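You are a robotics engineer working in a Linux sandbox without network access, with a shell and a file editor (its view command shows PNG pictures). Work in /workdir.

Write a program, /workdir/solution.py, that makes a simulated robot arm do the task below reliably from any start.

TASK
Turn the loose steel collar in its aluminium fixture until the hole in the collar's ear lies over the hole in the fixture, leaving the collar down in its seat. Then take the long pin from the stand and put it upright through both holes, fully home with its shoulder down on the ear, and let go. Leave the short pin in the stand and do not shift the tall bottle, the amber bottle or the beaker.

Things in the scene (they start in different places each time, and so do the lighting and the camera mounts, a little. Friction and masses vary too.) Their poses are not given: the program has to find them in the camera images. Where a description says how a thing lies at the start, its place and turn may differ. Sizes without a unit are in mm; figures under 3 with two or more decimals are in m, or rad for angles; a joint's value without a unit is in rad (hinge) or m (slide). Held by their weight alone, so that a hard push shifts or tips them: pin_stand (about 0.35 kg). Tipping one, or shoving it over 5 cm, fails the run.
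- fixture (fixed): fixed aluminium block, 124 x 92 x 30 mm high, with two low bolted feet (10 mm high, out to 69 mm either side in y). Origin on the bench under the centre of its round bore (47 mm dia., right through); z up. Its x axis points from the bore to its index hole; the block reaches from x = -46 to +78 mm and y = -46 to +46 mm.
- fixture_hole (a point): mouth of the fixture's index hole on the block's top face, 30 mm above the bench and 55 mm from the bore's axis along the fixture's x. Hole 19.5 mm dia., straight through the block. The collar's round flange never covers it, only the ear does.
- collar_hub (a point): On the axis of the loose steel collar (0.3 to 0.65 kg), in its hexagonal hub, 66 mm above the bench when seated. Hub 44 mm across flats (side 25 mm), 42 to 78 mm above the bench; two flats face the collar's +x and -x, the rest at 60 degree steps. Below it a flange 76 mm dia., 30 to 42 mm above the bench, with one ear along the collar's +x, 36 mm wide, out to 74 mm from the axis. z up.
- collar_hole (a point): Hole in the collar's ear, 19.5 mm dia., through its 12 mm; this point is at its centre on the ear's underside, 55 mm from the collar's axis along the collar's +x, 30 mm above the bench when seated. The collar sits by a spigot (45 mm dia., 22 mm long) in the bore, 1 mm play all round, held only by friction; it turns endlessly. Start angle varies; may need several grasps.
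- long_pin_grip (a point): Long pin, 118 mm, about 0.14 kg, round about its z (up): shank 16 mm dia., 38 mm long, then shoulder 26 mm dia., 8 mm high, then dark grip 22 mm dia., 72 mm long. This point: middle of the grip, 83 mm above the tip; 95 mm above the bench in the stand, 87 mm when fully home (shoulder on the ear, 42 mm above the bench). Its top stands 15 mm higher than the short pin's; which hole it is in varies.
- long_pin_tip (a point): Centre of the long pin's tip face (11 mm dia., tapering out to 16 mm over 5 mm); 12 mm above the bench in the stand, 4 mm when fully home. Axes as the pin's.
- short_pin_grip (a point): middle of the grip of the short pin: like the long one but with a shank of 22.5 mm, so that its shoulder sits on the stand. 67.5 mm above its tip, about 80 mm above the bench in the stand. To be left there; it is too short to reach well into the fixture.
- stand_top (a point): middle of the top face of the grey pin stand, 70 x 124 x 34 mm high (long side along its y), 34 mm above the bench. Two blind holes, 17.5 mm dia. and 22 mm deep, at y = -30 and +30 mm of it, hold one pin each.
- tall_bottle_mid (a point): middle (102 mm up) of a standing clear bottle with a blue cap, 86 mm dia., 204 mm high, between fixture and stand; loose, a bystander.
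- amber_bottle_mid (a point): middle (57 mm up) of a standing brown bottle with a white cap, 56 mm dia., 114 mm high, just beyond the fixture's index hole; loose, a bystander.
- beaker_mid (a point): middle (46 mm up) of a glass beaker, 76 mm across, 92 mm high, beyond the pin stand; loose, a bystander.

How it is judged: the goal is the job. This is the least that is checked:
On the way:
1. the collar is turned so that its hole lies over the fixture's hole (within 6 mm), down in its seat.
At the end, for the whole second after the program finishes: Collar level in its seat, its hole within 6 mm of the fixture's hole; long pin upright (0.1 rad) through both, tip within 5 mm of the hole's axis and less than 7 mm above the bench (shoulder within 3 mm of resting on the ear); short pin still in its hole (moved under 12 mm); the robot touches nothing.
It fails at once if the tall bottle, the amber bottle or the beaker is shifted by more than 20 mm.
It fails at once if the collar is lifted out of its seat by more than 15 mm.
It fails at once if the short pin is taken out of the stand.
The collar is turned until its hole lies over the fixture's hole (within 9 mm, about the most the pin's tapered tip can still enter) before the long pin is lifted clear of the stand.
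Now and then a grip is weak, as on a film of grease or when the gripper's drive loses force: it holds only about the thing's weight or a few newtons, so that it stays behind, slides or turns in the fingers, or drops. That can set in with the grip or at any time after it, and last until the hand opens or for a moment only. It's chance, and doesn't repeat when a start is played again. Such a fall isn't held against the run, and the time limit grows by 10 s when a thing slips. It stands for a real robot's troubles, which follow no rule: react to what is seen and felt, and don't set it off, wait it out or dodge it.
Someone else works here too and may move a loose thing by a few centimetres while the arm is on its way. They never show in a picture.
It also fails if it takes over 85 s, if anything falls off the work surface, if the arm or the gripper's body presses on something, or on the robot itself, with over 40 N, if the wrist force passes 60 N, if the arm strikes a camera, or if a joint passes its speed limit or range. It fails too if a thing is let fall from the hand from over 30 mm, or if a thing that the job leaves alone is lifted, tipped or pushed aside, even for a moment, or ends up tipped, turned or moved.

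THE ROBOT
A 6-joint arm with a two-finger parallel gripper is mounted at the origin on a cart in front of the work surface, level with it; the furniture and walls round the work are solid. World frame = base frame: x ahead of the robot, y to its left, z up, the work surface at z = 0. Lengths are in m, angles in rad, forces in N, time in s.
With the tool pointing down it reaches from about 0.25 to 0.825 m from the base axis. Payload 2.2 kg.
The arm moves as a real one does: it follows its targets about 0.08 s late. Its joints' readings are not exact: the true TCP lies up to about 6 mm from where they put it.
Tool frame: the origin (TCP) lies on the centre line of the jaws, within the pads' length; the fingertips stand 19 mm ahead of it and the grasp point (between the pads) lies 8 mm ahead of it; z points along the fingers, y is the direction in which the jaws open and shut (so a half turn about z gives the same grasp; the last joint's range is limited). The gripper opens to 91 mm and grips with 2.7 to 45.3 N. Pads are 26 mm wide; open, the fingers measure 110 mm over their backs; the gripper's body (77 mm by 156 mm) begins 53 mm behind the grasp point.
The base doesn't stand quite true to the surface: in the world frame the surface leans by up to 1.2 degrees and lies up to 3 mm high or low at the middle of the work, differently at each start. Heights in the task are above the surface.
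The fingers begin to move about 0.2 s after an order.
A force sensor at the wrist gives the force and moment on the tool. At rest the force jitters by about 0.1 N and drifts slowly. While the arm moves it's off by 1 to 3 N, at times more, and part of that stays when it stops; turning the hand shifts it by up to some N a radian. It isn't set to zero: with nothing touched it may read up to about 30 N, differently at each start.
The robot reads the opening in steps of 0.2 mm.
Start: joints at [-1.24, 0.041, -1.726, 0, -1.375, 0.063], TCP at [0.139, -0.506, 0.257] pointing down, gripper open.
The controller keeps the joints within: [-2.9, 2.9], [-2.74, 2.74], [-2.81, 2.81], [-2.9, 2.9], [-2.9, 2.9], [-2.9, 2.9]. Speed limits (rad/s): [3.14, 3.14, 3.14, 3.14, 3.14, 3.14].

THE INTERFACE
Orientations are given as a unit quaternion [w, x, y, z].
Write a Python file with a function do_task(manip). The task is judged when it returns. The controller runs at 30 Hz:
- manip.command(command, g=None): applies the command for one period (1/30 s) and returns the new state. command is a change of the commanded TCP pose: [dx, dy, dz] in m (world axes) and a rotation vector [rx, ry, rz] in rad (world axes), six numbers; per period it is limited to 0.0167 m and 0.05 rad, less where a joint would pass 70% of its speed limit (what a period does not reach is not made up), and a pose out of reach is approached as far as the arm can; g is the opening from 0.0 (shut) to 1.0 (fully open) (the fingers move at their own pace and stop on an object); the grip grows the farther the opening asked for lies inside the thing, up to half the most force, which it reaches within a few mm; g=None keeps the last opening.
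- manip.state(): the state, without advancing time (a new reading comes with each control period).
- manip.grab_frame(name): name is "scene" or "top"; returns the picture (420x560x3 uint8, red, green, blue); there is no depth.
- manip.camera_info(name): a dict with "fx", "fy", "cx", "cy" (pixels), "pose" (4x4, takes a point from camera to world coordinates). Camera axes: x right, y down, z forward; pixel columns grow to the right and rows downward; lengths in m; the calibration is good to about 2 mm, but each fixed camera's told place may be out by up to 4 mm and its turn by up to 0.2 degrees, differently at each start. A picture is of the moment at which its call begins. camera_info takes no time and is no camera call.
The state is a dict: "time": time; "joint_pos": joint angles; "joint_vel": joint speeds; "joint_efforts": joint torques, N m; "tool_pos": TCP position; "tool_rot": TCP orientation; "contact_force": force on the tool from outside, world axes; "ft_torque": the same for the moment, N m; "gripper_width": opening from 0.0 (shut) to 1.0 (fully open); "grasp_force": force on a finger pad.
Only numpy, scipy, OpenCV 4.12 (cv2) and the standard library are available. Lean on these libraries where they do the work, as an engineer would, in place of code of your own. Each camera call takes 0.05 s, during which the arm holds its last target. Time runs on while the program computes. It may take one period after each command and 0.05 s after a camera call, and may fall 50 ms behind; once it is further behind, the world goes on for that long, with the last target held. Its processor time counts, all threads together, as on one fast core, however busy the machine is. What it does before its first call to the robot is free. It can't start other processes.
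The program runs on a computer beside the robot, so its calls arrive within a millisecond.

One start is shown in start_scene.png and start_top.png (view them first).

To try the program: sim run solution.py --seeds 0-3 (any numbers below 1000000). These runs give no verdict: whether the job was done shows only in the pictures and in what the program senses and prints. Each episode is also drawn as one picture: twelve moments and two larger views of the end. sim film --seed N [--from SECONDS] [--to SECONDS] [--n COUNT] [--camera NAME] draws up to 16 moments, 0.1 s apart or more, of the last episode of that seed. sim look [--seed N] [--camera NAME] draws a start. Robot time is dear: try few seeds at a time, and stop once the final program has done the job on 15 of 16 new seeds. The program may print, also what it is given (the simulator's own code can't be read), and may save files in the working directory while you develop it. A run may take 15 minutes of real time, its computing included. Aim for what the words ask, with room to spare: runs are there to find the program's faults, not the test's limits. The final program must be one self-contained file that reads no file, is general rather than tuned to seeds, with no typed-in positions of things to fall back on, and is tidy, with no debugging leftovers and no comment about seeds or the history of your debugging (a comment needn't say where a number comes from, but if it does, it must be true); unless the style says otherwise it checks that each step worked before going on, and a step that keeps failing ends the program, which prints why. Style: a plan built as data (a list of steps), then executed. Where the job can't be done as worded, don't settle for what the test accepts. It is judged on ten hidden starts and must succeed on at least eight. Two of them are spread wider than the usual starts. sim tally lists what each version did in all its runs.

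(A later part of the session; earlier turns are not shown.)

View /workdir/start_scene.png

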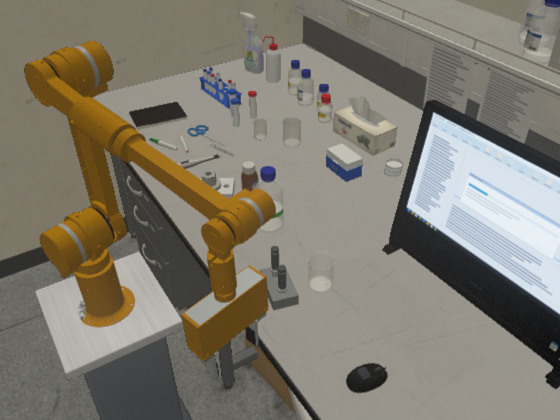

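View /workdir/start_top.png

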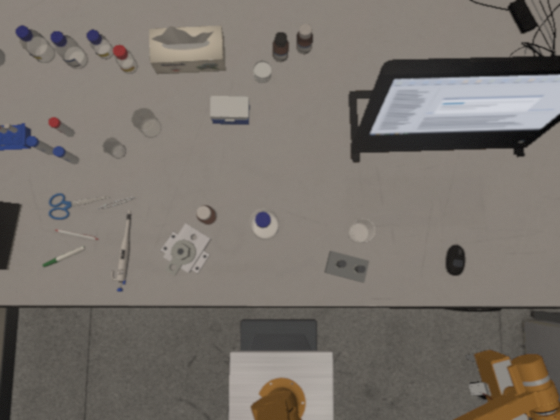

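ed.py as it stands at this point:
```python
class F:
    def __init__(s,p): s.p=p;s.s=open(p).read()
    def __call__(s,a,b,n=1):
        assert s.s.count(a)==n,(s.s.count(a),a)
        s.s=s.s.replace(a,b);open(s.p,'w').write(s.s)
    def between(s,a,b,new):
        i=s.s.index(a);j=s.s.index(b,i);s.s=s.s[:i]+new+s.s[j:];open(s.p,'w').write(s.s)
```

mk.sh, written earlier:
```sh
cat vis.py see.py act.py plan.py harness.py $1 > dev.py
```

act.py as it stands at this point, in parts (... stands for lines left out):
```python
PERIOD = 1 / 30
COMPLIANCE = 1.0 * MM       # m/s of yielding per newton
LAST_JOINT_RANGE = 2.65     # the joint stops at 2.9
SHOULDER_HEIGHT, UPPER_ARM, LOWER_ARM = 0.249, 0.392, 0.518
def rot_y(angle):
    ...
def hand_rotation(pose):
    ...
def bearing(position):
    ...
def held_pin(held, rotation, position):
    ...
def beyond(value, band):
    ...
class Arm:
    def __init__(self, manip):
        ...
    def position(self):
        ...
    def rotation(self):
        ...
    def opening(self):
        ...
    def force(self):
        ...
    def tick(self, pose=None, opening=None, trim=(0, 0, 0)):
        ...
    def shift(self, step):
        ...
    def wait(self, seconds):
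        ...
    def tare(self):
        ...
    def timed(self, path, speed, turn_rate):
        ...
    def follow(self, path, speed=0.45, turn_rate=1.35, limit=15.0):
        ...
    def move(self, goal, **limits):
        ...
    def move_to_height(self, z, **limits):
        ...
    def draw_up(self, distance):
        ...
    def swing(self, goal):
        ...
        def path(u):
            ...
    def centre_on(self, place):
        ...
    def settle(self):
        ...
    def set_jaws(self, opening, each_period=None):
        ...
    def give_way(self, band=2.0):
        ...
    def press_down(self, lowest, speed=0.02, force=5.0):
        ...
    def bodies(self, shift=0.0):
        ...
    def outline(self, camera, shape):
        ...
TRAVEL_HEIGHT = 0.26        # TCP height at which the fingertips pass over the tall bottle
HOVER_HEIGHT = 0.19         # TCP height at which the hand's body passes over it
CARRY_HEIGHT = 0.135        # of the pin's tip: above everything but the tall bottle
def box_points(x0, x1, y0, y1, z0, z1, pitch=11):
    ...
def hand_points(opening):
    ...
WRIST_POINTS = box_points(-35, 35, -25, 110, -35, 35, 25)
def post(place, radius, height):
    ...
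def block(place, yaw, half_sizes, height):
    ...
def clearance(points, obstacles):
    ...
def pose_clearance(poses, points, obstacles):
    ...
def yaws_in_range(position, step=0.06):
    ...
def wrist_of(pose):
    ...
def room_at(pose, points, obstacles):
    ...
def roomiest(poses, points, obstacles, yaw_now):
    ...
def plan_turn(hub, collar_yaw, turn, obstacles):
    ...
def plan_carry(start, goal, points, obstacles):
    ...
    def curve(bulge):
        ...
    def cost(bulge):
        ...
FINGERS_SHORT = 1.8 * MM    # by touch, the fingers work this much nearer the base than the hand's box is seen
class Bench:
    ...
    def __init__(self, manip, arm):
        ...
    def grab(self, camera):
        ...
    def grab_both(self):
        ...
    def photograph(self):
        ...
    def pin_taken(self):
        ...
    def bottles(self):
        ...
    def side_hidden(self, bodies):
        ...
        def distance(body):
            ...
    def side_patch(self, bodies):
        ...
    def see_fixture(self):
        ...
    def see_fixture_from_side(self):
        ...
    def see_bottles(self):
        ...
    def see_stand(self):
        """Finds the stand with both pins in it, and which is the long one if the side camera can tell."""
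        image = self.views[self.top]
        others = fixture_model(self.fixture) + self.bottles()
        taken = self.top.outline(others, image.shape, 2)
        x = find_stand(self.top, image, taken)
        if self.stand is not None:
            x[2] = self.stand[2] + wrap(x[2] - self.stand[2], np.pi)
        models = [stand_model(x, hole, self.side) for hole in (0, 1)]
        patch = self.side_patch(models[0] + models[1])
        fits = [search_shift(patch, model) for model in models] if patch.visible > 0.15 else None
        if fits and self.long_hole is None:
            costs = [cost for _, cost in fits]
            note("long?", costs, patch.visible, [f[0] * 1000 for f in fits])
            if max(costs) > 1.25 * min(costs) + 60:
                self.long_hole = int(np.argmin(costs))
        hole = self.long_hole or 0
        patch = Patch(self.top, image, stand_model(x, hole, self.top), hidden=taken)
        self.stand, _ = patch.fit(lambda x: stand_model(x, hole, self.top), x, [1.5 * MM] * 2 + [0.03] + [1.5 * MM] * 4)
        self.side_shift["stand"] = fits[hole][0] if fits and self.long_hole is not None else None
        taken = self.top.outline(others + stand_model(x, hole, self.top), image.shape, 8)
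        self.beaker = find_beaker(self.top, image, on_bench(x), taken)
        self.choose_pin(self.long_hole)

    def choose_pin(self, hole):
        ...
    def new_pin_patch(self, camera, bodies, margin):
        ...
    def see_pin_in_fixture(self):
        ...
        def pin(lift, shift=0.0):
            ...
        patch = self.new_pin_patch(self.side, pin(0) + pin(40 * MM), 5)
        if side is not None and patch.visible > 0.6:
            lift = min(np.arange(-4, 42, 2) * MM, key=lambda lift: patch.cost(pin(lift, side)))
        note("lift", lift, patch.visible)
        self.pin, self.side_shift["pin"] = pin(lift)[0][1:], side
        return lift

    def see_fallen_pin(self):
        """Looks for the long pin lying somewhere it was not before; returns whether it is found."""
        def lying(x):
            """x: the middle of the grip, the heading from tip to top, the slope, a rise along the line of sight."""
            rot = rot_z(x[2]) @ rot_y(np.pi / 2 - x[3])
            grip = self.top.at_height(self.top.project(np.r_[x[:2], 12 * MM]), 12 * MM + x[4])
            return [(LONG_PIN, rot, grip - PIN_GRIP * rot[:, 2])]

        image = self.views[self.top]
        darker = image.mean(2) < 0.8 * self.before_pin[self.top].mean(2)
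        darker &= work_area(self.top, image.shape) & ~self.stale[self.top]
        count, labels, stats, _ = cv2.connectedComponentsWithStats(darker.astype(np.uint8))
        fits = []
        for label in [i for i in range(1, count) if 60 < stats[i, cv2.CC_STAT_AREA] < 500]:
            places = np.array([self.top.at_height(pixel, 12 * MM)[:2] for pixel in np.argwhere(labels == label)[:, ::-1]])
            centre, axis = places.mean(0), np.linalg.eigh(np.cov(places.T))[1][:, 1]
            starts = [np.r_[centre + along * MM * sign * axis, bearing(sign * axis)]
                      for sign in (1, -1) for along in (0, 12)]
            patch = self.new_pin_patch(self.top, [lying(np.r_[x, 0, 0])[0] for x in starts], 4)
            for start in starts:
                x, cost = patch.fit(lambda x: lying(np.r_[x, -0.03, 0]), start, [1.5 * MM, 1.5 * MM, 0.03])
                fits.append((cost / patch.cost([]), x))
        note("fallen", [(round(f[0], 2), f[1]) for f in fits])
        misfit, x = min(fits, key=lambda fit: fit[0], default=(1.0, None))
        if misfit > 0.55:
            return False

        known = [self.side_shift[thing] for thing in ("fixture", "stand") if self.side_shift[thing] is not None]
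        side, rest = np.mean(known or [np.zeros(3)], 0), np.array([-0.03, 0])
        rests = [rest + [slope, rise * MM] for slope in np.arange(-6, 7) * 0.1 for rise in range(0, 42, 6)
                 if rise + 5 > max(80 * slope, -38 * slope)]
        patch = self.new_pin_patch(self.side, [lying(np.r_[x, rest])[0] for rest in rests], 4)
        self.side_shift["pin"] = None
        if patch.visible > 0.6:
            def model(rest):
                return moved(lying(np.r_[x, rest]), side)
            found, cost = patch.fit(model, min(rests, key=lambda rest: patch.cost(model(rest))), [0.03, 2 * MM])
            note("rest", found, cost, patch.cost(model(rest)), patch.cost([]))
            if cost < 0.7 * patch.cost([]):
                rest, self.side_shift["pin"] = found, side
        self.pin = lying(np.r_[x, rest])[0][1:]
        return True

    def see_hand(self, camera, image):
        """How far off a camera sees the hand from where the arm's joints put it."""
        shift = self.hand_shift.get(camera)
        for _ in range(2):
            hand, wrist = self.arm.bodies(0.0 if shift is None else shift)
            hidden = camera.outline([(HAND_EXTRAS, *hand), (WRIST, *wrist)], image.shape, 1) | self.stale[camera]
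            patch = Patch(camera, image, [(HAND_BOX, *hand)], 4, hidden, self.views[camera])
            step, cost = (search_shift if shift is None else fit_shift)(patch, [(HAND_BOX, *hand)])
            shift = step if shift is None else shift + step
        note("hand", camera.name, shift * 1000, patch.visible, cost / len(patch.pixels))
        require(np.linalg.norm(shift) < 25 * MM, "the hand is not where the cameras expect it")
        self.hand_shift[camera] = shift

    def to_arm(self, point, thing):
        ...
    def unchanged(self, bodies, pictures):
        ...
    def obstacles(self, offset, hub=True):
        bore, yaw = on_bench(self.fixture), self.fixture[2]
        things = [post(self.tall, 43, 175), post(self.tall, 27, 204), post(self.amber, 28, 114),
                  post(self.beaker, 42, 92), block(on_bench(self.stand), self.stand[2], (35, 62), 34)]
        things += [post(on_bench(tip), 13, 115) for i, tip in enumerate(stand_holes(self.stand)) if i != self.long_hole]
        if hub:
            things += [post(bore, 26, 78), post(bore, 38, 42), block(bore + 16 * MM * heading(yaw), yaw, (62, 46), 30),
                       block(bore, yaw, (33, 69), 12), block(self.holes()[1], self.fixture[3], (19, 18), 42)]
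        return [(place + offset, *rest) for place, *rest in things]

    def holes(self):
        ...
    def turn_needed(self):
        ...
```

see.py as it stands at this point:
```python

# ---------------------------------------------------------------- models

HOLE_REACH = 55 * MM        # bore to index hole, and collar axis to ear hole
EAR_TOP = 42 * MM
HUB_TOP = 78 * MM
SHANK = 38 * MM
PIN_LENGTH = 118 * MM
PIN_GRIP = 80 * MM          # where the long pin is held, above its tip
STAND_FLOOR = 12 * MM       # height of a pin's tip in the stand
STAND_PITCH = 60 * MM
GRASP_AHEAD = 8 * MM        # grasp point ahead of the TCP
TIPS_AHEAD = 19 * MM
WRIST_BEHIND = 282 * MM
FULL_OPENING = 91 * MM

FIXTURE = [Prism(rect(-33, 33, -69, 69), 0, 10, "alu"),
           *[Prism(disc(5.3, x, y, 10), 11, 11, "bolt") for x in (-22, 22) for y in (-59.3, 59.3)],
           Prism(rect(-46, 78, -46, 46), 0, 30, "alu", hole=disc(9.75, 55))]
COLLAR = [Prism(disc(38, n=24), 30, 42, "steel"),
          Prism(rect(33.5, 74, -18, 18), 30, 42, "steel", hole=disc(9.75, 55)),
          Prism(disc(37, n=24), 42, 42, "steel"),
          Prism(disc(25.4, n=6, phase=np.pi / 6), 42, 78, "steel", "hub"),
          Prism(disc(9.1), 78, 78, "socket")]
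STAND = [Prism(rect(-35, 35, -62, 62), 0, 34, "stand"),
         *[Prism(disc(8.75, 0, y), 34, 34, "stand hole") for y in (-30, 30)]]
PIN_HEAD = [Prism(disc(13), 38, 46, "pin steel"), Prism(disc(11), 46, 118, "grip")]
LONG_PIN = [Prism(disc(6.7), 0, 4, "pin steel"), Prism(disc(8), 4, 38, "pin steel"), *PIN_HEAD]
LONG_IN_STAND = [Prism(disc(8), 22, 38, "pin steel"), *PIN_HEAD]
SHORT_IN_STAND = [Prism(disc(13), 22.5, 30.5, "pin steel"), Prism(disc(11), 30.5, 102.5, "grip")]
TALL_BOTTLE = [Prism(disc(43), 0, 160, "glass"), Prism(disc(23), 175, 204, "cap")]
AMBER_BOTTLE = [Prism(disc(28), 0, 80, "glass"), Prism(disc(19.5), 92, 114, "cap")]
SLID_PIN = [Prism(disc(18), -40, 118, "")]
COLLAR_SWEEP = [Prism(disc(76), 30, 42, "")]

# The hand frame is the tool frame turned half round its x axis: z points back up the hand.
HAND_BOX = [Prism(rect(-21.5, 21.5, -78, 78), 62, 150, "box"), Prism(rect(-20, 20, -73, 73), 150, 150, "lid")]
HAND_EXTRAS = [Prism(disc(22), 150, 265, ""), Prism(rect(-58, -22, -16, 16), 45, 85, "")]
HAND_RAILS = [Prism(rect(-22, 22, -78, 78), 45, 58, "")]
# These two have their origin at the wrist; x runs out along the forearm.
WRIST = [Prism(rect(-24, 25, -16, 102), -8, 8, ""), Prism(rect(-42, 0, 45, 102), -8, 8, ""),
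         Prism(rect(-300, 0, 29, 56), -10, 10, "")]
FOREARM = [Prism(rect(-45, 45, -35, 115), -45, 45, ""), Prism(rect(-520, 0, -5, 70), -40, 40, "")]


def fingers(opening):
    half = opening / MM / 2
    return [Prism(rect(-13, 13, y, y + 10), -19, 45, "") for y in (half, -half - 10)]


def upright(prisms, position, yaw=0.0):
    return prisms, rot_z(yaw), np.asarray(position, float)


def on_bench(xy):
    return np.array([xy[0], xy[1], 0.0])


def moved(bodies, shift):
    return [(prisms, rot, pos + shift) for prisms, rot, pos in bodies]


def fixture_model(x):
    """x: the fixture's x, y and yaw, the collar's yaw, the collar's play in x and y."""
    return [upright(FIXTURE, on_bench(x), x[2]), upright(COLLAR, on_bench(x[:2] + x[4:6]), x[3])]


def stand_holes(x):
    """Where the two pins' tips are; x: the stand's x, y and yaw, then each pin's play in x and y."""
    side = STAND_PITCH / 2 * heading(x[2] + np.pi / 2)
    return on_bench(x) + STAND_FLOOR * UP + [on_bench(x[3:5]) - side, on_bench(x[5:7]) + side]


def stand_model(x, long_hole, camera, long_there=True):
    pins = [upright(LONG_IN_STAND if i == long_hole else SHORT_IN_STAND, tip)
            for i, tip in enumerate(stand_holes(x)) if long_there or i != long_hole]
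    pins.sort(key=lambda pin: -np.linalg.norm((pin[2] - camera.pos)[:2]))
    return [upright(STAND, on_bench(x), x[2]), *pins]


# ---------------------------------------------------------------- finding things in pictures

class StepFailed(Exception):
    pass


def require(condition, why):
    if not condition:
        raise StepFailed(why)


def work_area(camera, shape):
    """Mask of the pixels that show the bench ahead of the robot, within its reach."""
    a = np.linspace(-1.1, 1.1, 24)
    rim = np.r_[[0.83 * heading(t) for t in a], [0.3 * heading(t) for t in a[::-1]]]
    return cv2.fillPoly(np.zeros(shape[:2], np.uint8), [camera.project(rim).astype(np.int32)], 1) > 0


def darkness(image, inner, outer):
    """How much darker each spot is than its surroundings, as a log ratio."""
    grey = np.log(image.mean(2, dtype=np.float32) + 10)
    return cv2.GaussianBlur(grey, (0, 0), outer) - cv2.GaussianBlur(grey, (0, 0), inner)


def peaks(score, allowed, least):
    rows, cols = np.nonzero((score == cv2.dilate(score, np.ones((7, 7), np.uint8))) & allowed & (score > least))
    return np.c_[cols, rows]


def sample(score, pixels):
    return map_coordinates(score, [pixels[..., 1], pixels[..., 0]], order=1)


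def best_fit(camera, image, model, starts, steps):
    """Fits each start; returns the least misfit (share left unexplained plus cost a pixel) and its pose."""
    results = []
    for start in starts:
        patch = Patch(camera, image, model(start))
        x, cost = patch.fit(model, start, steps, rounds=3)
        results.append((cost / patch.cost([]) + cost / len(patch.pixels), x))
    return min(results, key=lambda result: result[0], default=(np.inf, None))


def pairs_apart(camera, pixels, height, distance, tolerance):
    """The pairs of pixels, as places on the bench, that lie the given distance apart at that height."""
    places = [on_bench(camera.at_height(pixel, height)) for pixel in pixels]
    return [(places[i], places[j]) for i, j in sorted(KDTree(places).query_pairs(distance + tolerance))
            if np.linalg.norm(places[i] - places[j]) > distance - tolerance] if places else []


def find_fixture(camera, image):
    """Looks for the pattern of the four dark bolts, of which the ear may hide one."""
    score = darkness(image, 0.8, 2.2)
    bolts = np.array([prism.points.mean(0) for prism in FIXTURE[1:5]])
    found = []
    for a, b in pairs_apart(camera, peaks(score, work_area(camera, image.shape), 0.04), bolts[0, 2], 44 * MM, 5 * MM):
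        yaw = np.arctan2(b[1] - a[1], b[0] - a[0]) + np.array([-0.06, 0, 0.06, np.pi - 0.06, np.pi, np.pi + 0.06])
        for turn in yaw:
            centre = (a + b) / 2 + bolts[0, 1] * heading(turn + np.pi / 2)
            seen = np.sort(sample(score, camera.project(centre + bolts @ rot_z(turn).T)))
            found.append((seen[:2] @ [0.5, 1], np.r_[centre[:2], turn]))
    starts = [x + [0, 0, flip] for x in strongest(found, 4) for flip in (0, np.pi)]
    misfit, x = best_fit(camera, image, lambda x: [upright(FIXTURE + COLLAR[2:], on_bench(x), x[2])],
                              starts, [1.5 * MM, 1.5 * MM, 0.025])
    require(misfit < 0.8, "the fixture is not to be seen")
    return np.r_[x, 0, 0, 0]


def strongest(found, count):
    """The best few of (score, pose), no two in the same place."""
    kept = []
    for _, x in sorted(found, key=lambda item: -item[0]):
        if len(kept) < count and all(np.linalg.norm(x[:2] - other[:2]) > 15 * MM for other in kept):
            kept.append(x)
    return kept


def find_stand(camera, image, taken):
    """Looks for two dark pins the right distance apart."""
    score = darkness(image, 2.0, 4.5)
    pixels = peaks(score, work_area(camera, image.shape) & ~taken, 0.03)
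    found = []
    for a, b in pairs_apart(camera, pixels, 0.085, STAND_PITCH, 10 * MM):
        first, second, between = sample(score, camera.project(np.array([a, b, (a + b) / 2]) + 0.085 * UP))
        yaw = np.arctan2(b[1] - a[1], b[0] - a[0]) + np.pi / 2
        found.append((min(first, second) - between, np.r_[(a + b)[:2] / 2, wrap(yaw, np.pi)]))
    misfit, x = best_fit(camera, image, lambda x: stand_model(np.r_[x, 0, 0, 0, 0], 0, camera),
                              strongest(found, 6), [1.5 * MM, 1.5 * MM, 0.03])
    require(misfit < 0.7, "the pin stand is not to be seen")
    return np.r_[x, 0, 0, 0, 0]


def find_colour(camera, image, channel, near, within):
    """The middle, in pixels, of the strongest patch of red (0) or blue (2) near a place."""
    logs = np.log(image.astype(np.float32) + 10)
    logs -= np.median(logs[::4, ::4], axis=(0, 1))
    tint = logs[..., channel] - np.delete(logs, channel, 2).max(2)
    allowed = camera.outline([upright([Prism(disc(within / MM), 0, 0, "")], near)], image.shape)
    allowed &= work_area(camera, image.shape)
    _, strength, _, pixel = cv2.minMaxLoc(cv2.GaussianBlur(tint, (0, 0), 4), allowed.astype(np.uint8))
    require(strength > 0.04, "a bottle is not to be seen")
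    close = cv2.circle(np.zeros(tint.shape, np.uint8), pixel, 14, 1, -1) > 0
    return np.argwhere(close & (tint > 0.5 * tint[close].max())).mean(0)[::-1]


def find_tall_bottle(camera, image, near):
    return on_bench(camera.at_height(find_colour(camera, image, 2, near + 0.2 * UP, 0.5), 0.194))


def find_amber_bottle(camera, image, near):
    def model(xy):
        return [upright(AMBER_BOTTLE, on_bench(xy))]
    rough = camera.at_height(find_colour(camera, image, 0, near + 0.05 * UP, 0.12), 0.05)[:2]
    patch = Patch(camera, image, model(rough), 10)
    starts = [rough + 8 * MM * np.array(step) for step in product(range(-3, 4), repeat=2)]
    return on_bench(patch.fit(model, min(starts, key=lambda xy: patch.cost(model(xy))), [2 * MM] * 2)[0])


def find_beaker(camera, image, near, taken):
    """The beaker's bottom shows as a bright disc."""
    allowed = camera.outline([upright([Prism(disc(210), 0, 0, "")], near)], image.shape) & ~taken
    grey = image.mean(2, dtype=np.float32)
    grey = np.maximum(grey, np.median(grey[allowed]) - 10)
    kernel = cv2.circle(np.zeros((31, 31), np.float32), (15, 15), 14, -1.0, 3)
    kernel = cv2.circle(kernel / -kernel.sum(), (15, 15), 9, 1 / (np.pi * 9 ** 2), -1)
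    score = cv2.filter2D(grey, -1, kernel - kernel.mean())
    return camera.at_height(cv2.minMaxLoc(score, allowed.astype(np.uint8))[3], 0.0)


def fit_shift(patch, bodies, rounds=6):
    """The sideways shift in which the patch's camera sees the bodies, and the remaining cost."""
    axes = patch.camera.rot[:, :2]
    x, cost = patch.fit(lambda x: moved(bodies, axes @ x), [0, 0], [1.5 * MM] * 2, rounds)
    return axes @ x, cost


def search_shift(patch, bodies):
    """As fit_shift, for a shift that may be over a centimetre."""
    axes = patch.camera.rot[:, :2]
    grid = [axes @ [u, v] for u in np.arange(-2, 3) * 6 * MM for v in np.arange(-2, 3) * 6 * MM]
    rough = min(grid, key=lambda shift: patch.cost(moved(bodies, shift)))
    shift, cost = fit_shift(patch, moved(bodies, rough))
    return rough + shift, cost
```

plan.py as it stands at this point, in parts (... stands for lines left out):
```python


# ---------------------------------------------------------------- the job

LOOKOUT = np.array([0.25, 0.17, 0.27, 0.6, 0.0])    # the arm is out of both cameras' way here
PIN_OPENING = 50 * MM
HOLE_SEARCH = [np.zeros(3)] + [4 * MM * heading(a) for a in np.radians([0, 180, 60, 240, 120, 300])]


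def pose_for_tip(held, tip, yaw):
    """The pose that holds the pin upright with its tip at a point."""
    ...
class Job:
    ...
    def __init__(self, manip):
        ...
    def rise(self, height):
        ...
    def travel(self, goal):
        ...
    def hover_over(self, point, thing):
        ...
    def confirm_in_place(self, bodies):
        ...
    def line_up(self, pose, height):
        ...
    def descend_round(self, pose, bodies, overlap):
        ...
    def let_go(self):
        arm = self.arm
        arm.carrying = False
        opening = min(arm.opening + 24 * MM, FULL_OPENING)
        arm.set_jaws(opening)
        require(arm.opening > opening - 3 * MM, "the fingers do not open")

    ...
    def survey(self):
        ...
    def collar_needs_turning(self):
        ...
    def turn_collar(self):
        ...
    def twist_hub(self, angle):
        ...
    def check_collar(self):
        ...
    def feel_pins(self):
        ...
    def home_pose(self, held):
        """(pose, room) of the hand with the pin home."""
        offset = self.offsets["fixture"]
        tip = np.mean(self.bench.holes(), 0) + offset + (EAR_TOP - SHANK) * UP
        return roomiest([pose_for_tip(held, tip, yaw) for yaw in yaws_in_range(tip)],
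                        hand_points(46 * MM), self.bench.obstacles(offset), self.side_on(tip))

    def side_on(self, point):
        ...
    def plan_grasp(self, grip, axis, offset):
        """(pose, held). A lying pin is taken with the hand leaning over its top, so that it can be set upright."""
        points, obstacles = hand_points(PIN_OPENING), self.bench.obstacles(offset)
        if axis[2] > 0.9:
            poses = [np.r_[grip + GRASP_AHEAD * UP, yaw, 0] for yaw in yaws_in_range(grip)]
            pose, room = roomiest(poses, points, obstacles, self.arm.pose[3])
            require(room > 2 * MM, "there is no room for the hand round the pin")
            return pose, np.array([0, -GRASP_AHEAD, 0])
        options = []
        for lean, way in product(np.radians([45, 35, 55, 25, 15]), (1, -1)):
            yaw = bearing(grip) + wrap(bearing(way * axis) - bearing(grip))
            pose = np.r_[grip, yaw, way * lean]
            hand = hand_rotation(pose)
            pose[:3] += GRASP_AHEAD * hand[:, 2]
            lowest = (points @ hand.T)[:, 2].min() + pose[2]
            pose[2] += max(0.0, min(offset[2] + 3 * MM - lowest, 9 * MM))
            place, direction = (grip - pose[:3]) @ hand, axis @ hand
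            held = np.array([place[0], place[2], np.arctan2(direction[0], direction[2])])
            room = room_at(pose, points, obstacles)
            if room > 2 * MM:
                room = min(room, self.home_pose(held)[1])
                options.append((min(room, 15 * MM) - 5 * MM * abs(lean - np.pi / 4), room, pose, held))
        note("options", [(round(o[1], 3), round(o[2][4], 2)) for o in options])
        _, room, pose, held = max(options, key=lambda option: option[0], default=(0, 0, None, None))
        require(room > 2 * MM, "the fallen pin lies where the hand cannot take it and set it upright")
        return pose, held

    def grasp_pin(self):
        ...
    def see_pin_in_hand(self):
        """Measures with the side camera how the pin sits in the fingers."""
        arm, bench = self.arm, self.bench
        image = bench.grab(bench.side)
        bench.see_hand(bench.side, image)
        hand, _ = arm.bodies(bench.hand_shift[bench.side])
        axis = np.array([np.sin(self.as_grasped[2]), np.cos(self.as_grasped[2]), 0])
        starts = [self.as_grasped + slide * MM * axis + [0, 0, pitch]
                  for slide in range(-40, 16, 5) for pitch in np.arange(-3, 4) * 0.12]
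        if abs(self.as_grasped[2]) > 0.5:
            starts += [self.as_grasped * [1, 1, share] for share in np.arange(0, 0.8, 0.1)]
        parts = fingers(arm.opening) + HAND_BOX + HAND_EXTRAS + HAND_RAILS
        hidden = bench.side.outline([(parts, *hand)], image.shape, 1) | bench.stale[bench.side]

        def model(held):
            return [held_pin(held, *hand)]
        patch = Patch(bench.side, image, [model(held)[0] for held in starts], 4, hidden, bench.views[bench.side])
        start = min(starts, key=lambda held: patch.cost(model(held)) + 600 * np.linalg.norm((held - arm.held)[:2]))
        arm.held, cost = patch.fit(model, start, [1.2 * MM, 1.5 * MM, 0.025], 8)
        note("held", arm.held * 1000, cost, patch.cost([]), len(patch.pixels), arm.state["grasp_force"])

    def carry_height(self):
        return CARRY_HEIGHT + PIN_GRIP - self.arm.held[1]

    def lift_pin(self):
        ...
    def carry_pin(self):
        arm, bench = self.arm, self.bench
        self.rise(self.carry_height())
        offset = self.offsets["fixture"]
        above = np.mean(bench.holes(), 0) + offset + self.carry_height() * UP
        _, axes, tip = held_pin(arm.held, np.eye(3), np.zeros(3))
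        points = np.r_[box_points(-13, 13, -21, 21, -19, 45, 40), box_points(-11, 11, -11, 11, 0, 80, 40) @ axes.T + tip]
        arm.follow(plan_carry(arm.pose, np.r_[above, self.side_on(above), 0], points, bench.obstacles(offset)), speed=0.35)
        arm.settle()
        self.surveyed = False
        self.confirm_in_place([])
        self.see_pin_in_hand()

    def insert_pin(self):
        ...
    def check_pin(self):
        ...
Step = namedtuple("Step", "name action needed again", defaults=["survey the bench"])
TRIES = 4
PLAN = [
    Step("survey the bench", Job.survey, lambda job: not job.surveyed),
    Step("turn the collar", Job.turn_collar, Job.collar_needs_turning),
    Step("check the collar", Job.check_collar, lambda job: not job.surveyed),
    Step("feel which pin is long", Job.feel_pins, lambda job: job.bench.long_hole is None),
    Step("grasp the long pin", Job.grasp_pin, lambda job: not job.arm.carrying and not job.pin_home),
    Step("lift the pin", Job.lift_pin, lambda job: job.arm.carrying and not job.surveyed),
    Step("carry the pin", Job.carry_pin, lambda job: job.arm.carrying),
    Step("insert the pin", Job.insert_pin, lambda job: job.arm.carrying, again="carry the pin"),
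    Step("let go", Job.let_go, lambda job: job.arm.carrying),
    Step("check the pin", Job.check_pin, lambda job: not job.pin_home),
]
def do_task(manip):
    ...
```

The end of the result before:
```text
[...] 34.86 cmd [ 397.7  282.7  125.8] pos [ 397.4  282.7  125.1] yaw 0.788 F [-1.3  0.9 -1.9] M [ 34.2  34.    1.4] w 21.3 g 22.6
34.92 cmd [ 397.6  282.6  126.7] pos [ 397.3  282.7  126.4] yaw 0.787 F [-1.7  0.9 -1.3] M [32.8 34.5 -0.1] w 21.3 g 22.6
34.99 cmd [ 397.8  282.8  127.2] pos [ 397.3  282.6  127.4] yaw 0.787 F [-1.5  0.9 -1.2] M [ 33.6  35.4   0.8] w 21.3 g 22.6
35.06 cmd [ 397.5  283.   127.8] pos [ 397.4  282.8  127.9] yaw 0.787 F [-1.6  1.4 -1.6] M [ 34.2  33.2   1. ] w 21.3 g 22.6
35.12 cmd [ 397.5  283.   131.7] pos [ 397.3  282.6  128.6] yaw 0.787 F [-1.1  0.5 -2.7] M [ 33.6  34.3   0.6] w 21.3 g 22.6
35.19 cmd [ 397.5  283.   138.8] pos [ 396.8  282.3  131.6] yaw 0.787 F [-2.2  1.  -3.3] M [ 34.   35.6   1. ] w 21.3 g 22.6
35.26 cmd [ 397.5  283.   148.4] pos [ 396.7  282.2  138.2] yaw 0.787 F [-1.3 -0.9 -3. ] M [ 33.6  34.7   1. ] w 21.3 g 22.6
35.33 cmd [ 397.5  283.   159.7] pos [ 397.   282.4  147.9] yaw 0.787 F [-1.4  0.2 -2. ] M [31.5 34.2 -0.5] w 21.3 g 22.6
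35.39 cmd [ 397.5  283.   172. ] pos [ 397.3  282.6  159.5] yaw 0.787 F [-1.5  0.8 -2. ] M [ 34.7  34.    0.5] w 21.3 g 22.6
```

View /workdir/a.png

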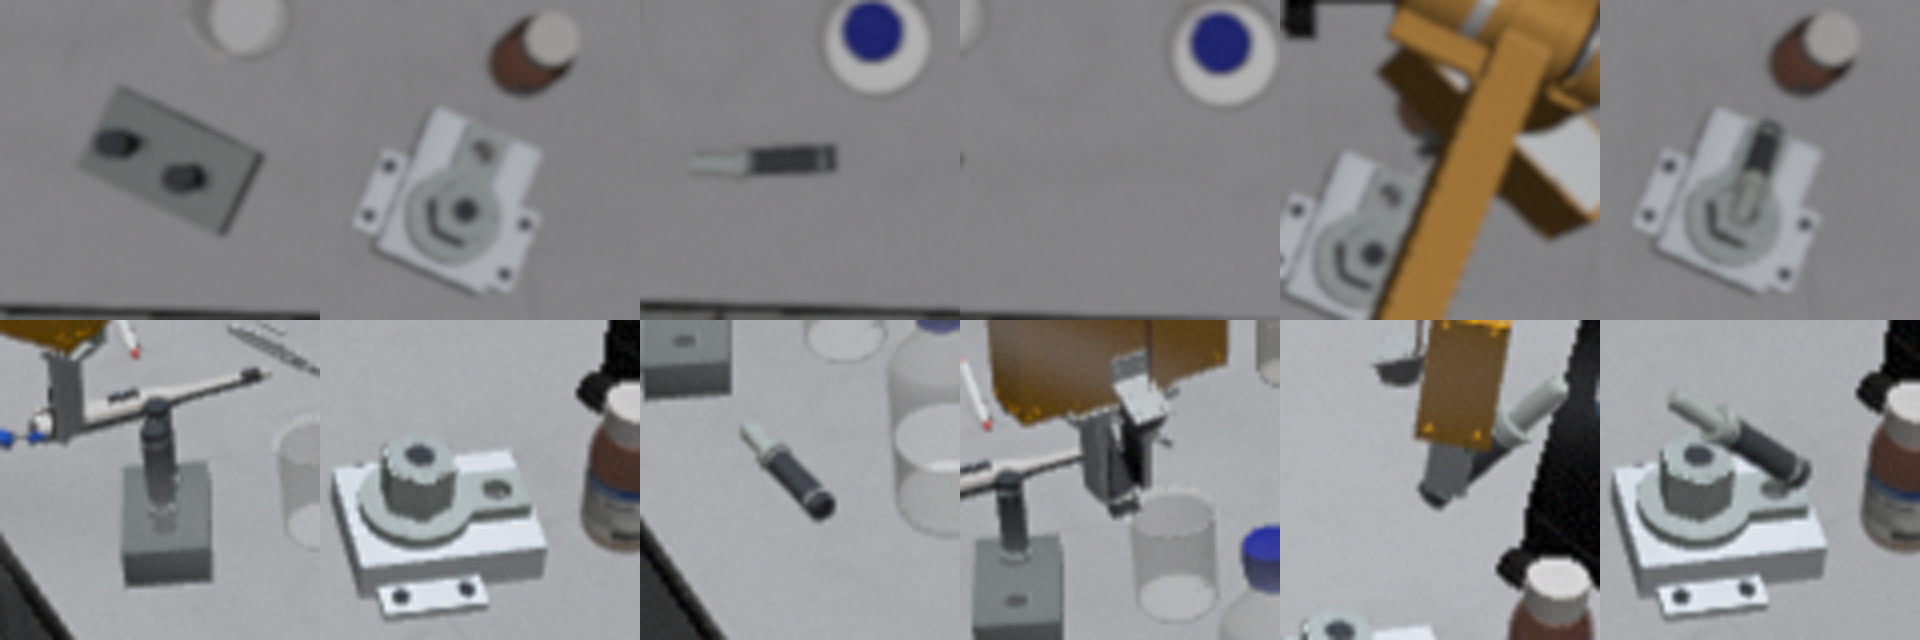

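```bash
cd /workdir; python3 - <<'E'
from ed import F
a=F('act.py');p=F('plan.py');s=F('see.py')
a.between("    def see_fallen_pin","    def see_hand",'''    def lying_pin(self, place, rest):
        """place: the grip's x and y as if on the bench, and the heading from tip to top.
        rest: the slope, and how much higher the grip lies along the top camera's line of sight."""
        rot = rot_z(place[2]) @ rot_y(np.pi / 2 - rest[0])
        grip = self.top.at_height(self.top.project(np.r_[place[:2], LYING_AXIS]), LYING_AXIS + rest[1])
        return [(LONG_PIN, rot, grip - PIN_GRIP * rot[:, 2])]

    def see_fallen_pin(self):
        """Looks for a dark grip where there was none before; returns whether the pin is found lying there."""
        image = self.views[self.top]
        darker = image.mean(2) < 0.8 * self.before_pin[self.top].mean(2)
        darker &= work_area(self.top, image.shape) & ~self.stale[self.top]
        count, labels, stats, _ = cv2.connectedComponentsWithStats(darker.astype(np.uint8))
        fits = []
        for label in [i for i in range(1, count) if 60 < stats[i, cv2.CC_STAT_AREA] < 500]:
            spots = np.array([self.top.at_height(pixel, LYING_AXIS) for pixel in np.argwhere(labels == label)[:, ::-1]])
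            axis = np.linalg.eigh(np.cov(spots.T))[1][:, 2]
            ways = [self.fit_lying_pin(np.r_[spots.mean(0)[:2], bearing(sign * axis)]) for sign in (1, -1)]
            note("fallen", [(round(w[0], 2), round(w[1], 1), w[2][1][:, 2], w[2][2], w[3]) for w in ways])
            fits.append(max(ways, key=lambda way: way[1]))
        misfit, _, body, side = min(fits, key=lambda fit: fit[0], default=(1.0, None, None, None))
        if misfit < 0.6:
            self.pin, self.side_shift["pin"] = body[1:], side
        return misfit < 0.6

    def fit_lying_pin(self, place):
        """(misfit, how much the pictures have changed where the shank would be, the pin, its side shift)."""
        flat = np.array([-0.03, 0.0])
        rests = [flat + [slope, rise * MM] for slope in np.arange(-7, 8) * 0.1 for rise in range(0, 70, 7)
                 if rise + 5 > max(80 * slope, -38 * slope)]
        known = [self.side_shift[thing] for thing in ("fixture", "stand") if self.side_shift[thing] is not None]
        rest, side = flat, np.mean(known or [np.zeros(3)], 0)

        def from_side(rest):
            return moved(self.lying_pin(place, rest), side)
        patch = self.new_pin_patch(self.side, [from_side(rest)[0] for rest in rests], 4)
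        seen = self.new_pin_patch(self.side, from_side(flat), 2).visible > 0.6
        if seen:
            rest, _ = patch.fit(from_side, min(rests, key=lambda rest: patch.cost(from_side(rest))), [0.03, 2 * MM])
            if rest[1] < 10 * MM and abs(rest[0] - flat[0]) < 0.12:
                rest = flat
        patch = self.new_pin_patch(self.top, self.lying_pin(place, rest), 6)
        place, cost = patch.fit(lambda place: self.lying_pin(place, rest), place, [1.5 * MM, 1.5 * MM, 0.03])
        misfit, pin = cost / patch.cost([]), self.lying_pin(place, rest)
        if seen:
            side = side + search_shift(self.new_pin_patch(self.side, from_side(rest), 6), from_side(rest))[0]
        shank = [([Prism(disc(6), 4, 30, "")], *pin[0][1:])]
        patches = [self.new_pin_patch(self.top, shank, 0), self.new_pin_patch(self.side, moved(shank, side), 0)]
        change = sum(np.median(np.abs(p.pixels - p.backdrop).max(1)) for p in patches if len(p.pixels))
        return misfit, change, pin[0], side if seen else None

''')
s("GRASP_AHEAD =","LYING_AXIS = 12 * MM        # height of the grip's axis when the pin lies on the bench\nGRASP_AHEAD =")
a("post(bore, 26, 78), post(bore, 38, 42)","*[block(bore, self.fixture[3] + k * np.pi / 3, (23, 13.5), 78) for k in range(3)],\n                       post(bore, 38, 42)")
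p("LOOKOUT = np.array([0.25, 0.17, 0.27, 0.6, 0.0])","LOOKOUT = np.array([0.21, 0.22, 0.27, 0.8, 0.0])")
p("opening = min(arm.opening + 24 * MM, FULL_OPENING)","opening = min(arm.opening + 17 * MM, FULL_OPENING)")
p("hand_points(46 * MM)","hand_points(38 * MM)")
p('''            pose = np.r_[grip, yaw, way * lean]
''','''            pose = np.r_[grip + 8 * MM * axis, yaw, way * lean]
''')
p("min(offset[2] + 3 * MM - lowest, 9 * MM)","min(grip[2] - LYING_AXIS + 3 * MM - lowest, 9 * MM)")
p('''        arm.held, cost = patch.fit(model, start, [1.2 * MM, 1.5 * MM, 0.025], 8)
        note("held", arm.held * 1000, cost, patch.cost([]), len(patch.pixels), arm.state["grasp_force"])
''','''        held, cost = patch.fit(model, start, [1.2 * MM, 1.5 * MM, 0.025], 8)
        note("held", held * 1000, cost, patch.cost([]), len(patch.pixels), arm.state["grasp_force"])
        if cost < 0.65 * patch.cost([]):
            arm.held = held
        return arm.held is held
''')
p('''"""Measures with the side camera how the pin sits in the fingers."""''','''"""Measures with the side camera how the pin sits in the fingers; returns whether it could."""''')
p('''        self.confirm_in_place([])
        self.see_pin_in_hand()
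''','''        self.confirm_in_place([])
        require(self.see_pin_in_hand() or self.as_grasped[2] == 0, "the pin is not in the fingers as it should be")
''')
p("(round(o[1], 3), round(o[2][4], 2))","(round(float(o[1]), 3), round(float(o[2][4]), 2))")
E
cat > t9.py <<'E'
exec(open('replay.py').read())
job=Job(Fake(390832));b=job.bench
at(job,19);b.photograph();b.see_fixture();b.see_bottles();b.see_fixture_from_side();b.see_stand();b.choose_pin(0);b.pin_taken()
for t in(38.5,70):
    at(job,t);b.photograph();t0=time.time();print(b.see_fallen_pin(),time.time()-t0)
def note(*a):pass
for k in (430901,415944,412024,416538,435065,390832):
    job=Job(Fake(k));b=job.bench;at(job,3.2);b.photograph();b.see_fixture();b.see_bottles();b.see_stand();L=b.long_hole or 0;s0=b.stand
    for t in(3.2,999):
        at(job,t);b.photograph();p=Patch(b.top,b.views[b.top],stand_model(s0,L,b.top));r=[]
        for there in(True,False): r.append(p.fit(lambda x:stand_model(x,L,b.top,there),s0,[.0015]*2+[.03]+[.0015]*4)[1])
        print(k,t,np.round(r))
E
python3 t9.py
```

```text
long? [646.14208984375, 850.7003173828125] 0.999 [array([-0.712, -4.991, -5.977]), array([-0.716, -5.013, -6.003])]
fallen [(0.18, np.float32(3.0), array([-0.076,  0.997, -0.03 ]), array([0.411, 0.011, 0.014]), array([-0.001, -0.003, -0.004])), (0.21, np.float32(23.0), array([ 0.077, -0.997, -0.03 ]), array([0.398, 0.177, 0.014]), array([-0.001, -0.003, -0.004]))]
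True 0.21671605110168457
fallen [(0.33, np.float32(4.0), array([-0.67 ,  0.354,  0.652]), array([ 0.666, -0.325,  0.013]), array([0.001, 0.003, 0.004])), (0.26, np.float32(68.0), array([ 0.696, -0.355, -0.624]), array([ 0.554, -0.268,  0.115]), array([0.002, 0.004, 0.005]))]
True 0.24839544296264648
430901 3.2 [ 39. 189.]
430901 999 [228.  41.]
415944 3.2 [ 93. 241.]
415944 999 [305.  93.]
412024 3.2 [ 54. 170.]
412024 999 [209.  62.]
416538 3.2 [ 77. 227.]
416538 999 [282.  69.]
435065 3.2 [ 46. 140.]
435065 999 [197.  54.]
390832 3.2 [ 83. 240.]
390832 999 [2858. 2840.]
```

```bash
cd /workdir; python3 - <<'E'
from ed import F
a=F('act.py');p=F('plan.py')
a('''        self.stand, _ = patch.fit(lambda x: stand_model(x, hole, self.top), x, [1.5 * MM] * 2 + [0.03] + [1.5 * MM] * 4)
''','''        steps = [1.5 * MM, 1.5 * MM, 0.03] + [1.5 * MM] * 4
        x, cost = patch.fit(lambda x: stand_model(x, hole, self.top), x, steps)
        if self.before_pin:
            require(cost < patch.cost(stand_model(x, hole, self.top, long_there=False)), "the long pin is not to be seen")
        self.stand = x
''')
E
sed -i 's/^DROP_AT=.*/DROP_AT=int(np.random.default_rng().integers(5,50))/' hook_drop.py; sh mk.sh hook_drop.py; sim run dev.py --seeds 13-15 | grep -v "fixture \["
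```

```text
seed 13: stopped at 85.00 s: out of time (85.0 s, 2.77 s of it while the program computed)
  peaks (forces smoothed over 0.04 s; joint_speed as a share of its limit): {'wrist_N': 16.5, 'joint_speed': 0.43}
  printed:
    7.8 grasp [ 0.542 -0.149  0.073  0.217  0.   ] -1.018 -1.018
    12.4 hub width 43.694 [ 0.167  0.192 -0.286] 22.649
    14.0 turned [-0.165 -0.852  0.418] 43.694
    21.4 offset pin [-0.906  0.367 -0.206]
    21.4 pin grasp [0.601 0.27  0.1   0.413 0.   ] [ 0.    -0.008  0.   ]
    25.0 pin width 21.327 [ 0.208 -0.116  0.223] 22.645 [0.573 0.516 1.041]
    27.4 held [-1.654 -6.229 48.868] 42.187 313.085 506 22.646
    28.8 s, carry the pin: the pin has left the fingers
    31.8 in fixture? 1.001 7.149 [ 3.819 -4.342  0.233]
    31.8 fallen [(0.15, np.float32(3.0), array([-0.108,  0.994, -0.03 ]), array([ 0.671, -0.121,  0.014]), array([-0.004,  0.001, -0.002])), (0.16, np.float32(27.0), array([ 0.116, -0.993, -0.03 ]), array([0.653, 0.043, 0.014]), array([-0.001, -0.004, -0.005]))]
    35.4 offset pin [ 1.53  -1.565 -7.928]
    35.4 options [(0.005, 0.61), (0.006, -0.61), (0.004, 0.44), (0.004, -0.44), (0.004, 0.26), (0.003, -0.26)]
    35.4 pin grasp [ 0.665 -0.05   0.018  1.687 -0.611] [ 0.002 -0.019 -0.99 ]
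    42.4 s, grasp the long pin: the hand met something on its way
    47.3 in fixture? 0.999 7.145 [ 3.738 -4.164  0.23 ]
    47.3 fallen [(0.15, np.float32(3.0), array([-0.108,  0.994, -0.03 ]), array([ 0.671, -0.121,  0.014]), array([-0.004,  0.001, -0.002])), (0.15, np.float32(26.5), array([ 0.115, -0.993, -0.03 ]), array([0.653, 0.043, 0.014]), array([-0.001, -0.004, -0.005]))]
    51.0 offset pin [ 1.488 -1.677 -7.911]
    51.0 options [(0.005, 0.61), (0.005, -0.61), (0.004, 0.44), (0.004, -0.44), (0.004, 0.26), (0.003, -0.26)]
    51.0 pin grasp [ 0.665 -0.05   0.018  1.686 -0.611] [ 0.002 -0.019 -0.99 ]
    58.0 s, grasp the long pin: the hand met something on its way
    62.9 in fixture? 1.0 7.198 [ 3.931 -4.584  0.237]
    62.9 fallen [(0.15, np.float32(3.0), array([-0.108,  0.994, -0.03 ]), array([ 0.671, -0.12 ,  0.014]), array([-0.004,  0.001, -0.002])), (0.15, np.float32(28.0), array([ 0.117, -0.993, -0.03 ]), array([0.653, 0.043, 0.014]), array([-0.001, -0.004, -0.005]))]
    66.5 offset pin [ 1.575 -1.727 -8.226]
    66.5 options [(0.005, 0.61), (0.005, -0.61), (0.004, 0.44), (0.004, -0.44), (0.004, 0.26), (0.003, -0.26)]
    66.5 pin grasp [ 0.665 -0.05   0.018  1.688 -0.611] [ 0.002 -0.019 -0.99 ]
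    73.5 s, grasp the long pin: the hand met something on its way
    78.5 in fixture? 1.002 6.875 [ 3.838 -4.418  0.233]
    78.5 fallen [(0.15, np.float32(3.0), array([-0.106,  0.994, -0.03 ]), array([ 0.671, -0.12 ,  0.014]), array([-0.004,  0.001, -0.002])), (0.16, np.float32(26.5), array([ 0.116, -0.993, -0.03 ]), array([0.653, 0.043, 0.014]), array([-0.001, -0.004, -0.005]))]
    82.1 offset pin [ 1.532 -1.703 -8.055]
    82.1 options [(0.005, 0.61), (0.005, -0.61), (0.004, 0.44), (0.004, -0.44), (0.004, 0.26), (0.003, -0.26)]
    82.1 pin grasp [ 0.665 -0.05   0.018  1.687 -0.611] [ 0.002 -0.019 -0.99 ]
    weak ticks 30 [12.3 42.1 42.3 57.7 73.1 73.3]
    end 85.0 log 444249
seed 14: ran (65.63 s, 1.82 s of it while the program computed)
  peaks (forces smoothed over 0.04 s; joint_speed as a share of its limit): {'wrist_N': 9.01, 'joint_speed': 0.55}
  printed:
    7.5 grasp [ 0.502 -0.08   0.076 -0.39   0.   ] 2.378 2.378
    11.7 hub width 43.694 [0.441 0.157 0.319] 22.649
    15.3 turned [ 0.36  -0.776  1.857] 43.694
    22.5 offset pin [ 6.722 -2.83  -0.67 ]
    22.5 pin grasp [0.637 0.274 0.099 1.296 0.   ] [ 0.    -0.008  0.   ]
    26.9 pin width 21.5 [-0.078 -0.02   0.11 ] 22.507 [-0.41  -0.625 -0.153]
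    29.4 held [ 2.308 -7.437 10.546] 47.253 356.333 336 22.508
    30.8 s, carry the pin: the pin has left the fingers
    32.8 in fixture? 0.997 6.086 [-7.034  2.722 -1.011]
    32.8 fallen [(0.21, np.float32(3.0), array([ 0.679,  0.734, -0.03 ]), array([0.374, 0.035, 0.014]), array([ 0.001, -0.   ,  0.001])), (0.15, np.float32(44.5), array([-0.682, -0.731, -0.03 ]), array([0.484, 0.153, 0.014]), array([0.002, 0.   , 0.002]))]
    35.2 offset pin [ 7.451 -3.225  1.658]
    35.2 options [(0.01, 0.79), (0.014, -0.79), (0.007, 0.61), (0.013, -0.61), (0.015, 0.96), (0.006, 0.44), (0.008, -0.44), (0.004, 0.26), (0.004, -0.26)]
    35.2 pin grasp [ 0.427  0.081  0.026 -2.321  0.96 ] [ 0.002 -0.019  0.641]
    44.6 pin width 20.98 [-0.236  0.144  0.173] 22.646 [ 0.275 -0.265 -0.147]
    49.9 held [ 12.425 -16.624 613.762] 56.806 401.571 693 22.644
    52.4 held [  4.993 -21.958 621.368] 170.018 637.996 1586 22.644
    52.4 home [ 0.536 -0.065  0.101  0.426 -0.621] 0.012
    59.2 inserted [ 1.12  -0.102 -0.999] [-2.202  0.224 10.683] True
    64.2 in fixture? 0.493 0.126 [-1.559  2.622 -0.229]
    64.2 lift 0.0 1.0
    Done: the long pin is home through both holes.
    weak ticks 3 [11.6]
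    end 64.2 log 390507
seed 15: ran (55.32 s, 2.3 s of it while the program computed)
  peaks (forces smoothed over 0.04 s; joint_speed as a share of its limit): {'wrist_N': 6.96, 'joint_speed': 0.55}
  printed:
    6.7 grasp [ 0.486  0.205  0.074 -0.793  0.   ] 2.871 2.871
    11.9 hub width 44.041 [-0.227 -0.124 -0.207] 22.485
    16.1 turned [ 1.672 -2.716  2.065] 43.868
    23.3 offset pin [ 4.772 -3.426 -4.949]
    23.3 pin grasp [ 0.503 -0.152  0.095 -1.563  0.   ] [ 0.    -0.008  0.   ]
    28.1 pin width 21.5 [ 0.435 -0.161  0.227] 22.48 [-0.695 -0.314 -0.009]
    30.6 held [ -3.701  -6.831 -10.836] 104.444 362.453 545 22.478
    32.6 s, carry the pin: the pin has left the fingers
    34.8 in fixture? 1.001 3.672 [3.618 4.479 0.588]
    34.8 fallen [(0.16, np.float32(3.0), array([-0.329, -0.944, -0.03 ]), array([0.638, 0.372, 0.014]), array([ 0., -0.,  0.])), (0.16, np.float32(21.5), array([ 0.337,  0.941, -0.03 ]), array([0.583, 0.215, 0.014]), array([ 0.   , -0.002, -0.002]))]
    37.7 offset pin [ 3.715  0.899 -0.493]
    37.7 options []
    37.7 s, grasp the long pin: the fallen pin lies where the hand cannot take it and set it upright
    40.2 in fixture? 0.999 3.923 [3.713 4.589 0.603]
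    40.2 fallen [(0.16, np.float32(3.0), array([-0.328, -0.944, -0.03 ]), array([0.638, 0.372, 0.014]), array([ 0., -0.,  0.])), (0.16, np.float32(22.0), array([ 0.337,  0.941, -0.03 ]), array([0.583, 0.215, 0.014]), array([ 0.   , -0.002, -0.002]))]
    43.0 offset pin [ 3.576  0.736 -0.178]
    43.0 options []
    43.0 s, grasp the long pin: the fallen pin lies where the hand cannot take it and set it upright
    45.6 in fixture? 1.0 3.885 [3.743 4.389 0.601]
    45.6 fallen [(0.16, np.float32(3.0), array([-0.33 , -0.943, -0.03 ]), array([0.638, 0.372, 0.014]), array([ 0., -0., -0.])), (0.16, np.float32(20.5), array([ 0.336,  0.942, -0.03 ]), array([0.583, 0.215, 0.014]), array([ 0.   , -0.002, -0.002]))]
    48.4 offset pin [ 3.616  0.889 -0.349]
    48.4 options []
    48.4 s, grasp the long pin: the fallen pin lies where the hand cannot take it and set it upright
    51.0 in fixture? 0.998 3.741 [3.817 4.548 0.615]
    51.0 fallen [(0.17, np.float32(3.5), array([-0.329, -0.944, -0.03 ]), array([0.638, 0.372, 0.014]), array([-0.   , -0.003, -0.004])), (0.16, np.float32(21.0), array([ 0.336,  0.942, -0.03 ]), array([0.583, 0.215, 0.014]), array([-0.   , -0.002, -0.002]))]
    53.8 offset pin [ 3.687  0.928 -0.479]
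    53.8 options []
    53.8 s, grasp the long pin: the fallen pin lies where the hand cannot take it and set it upright
    Giving up: 'grasp the long pin' has failed 4 times.
    weak ticks 2 [16.3]
    end 53.8 log 400970
seed 13 drawn, picture: /workdir/pics/film_23_13.png
seed 14 drawn, picture: /workdir/pics/film_23_14.png
seed 15 drawn, picture: /workdir/pics/film_23_15.png
3 run
```

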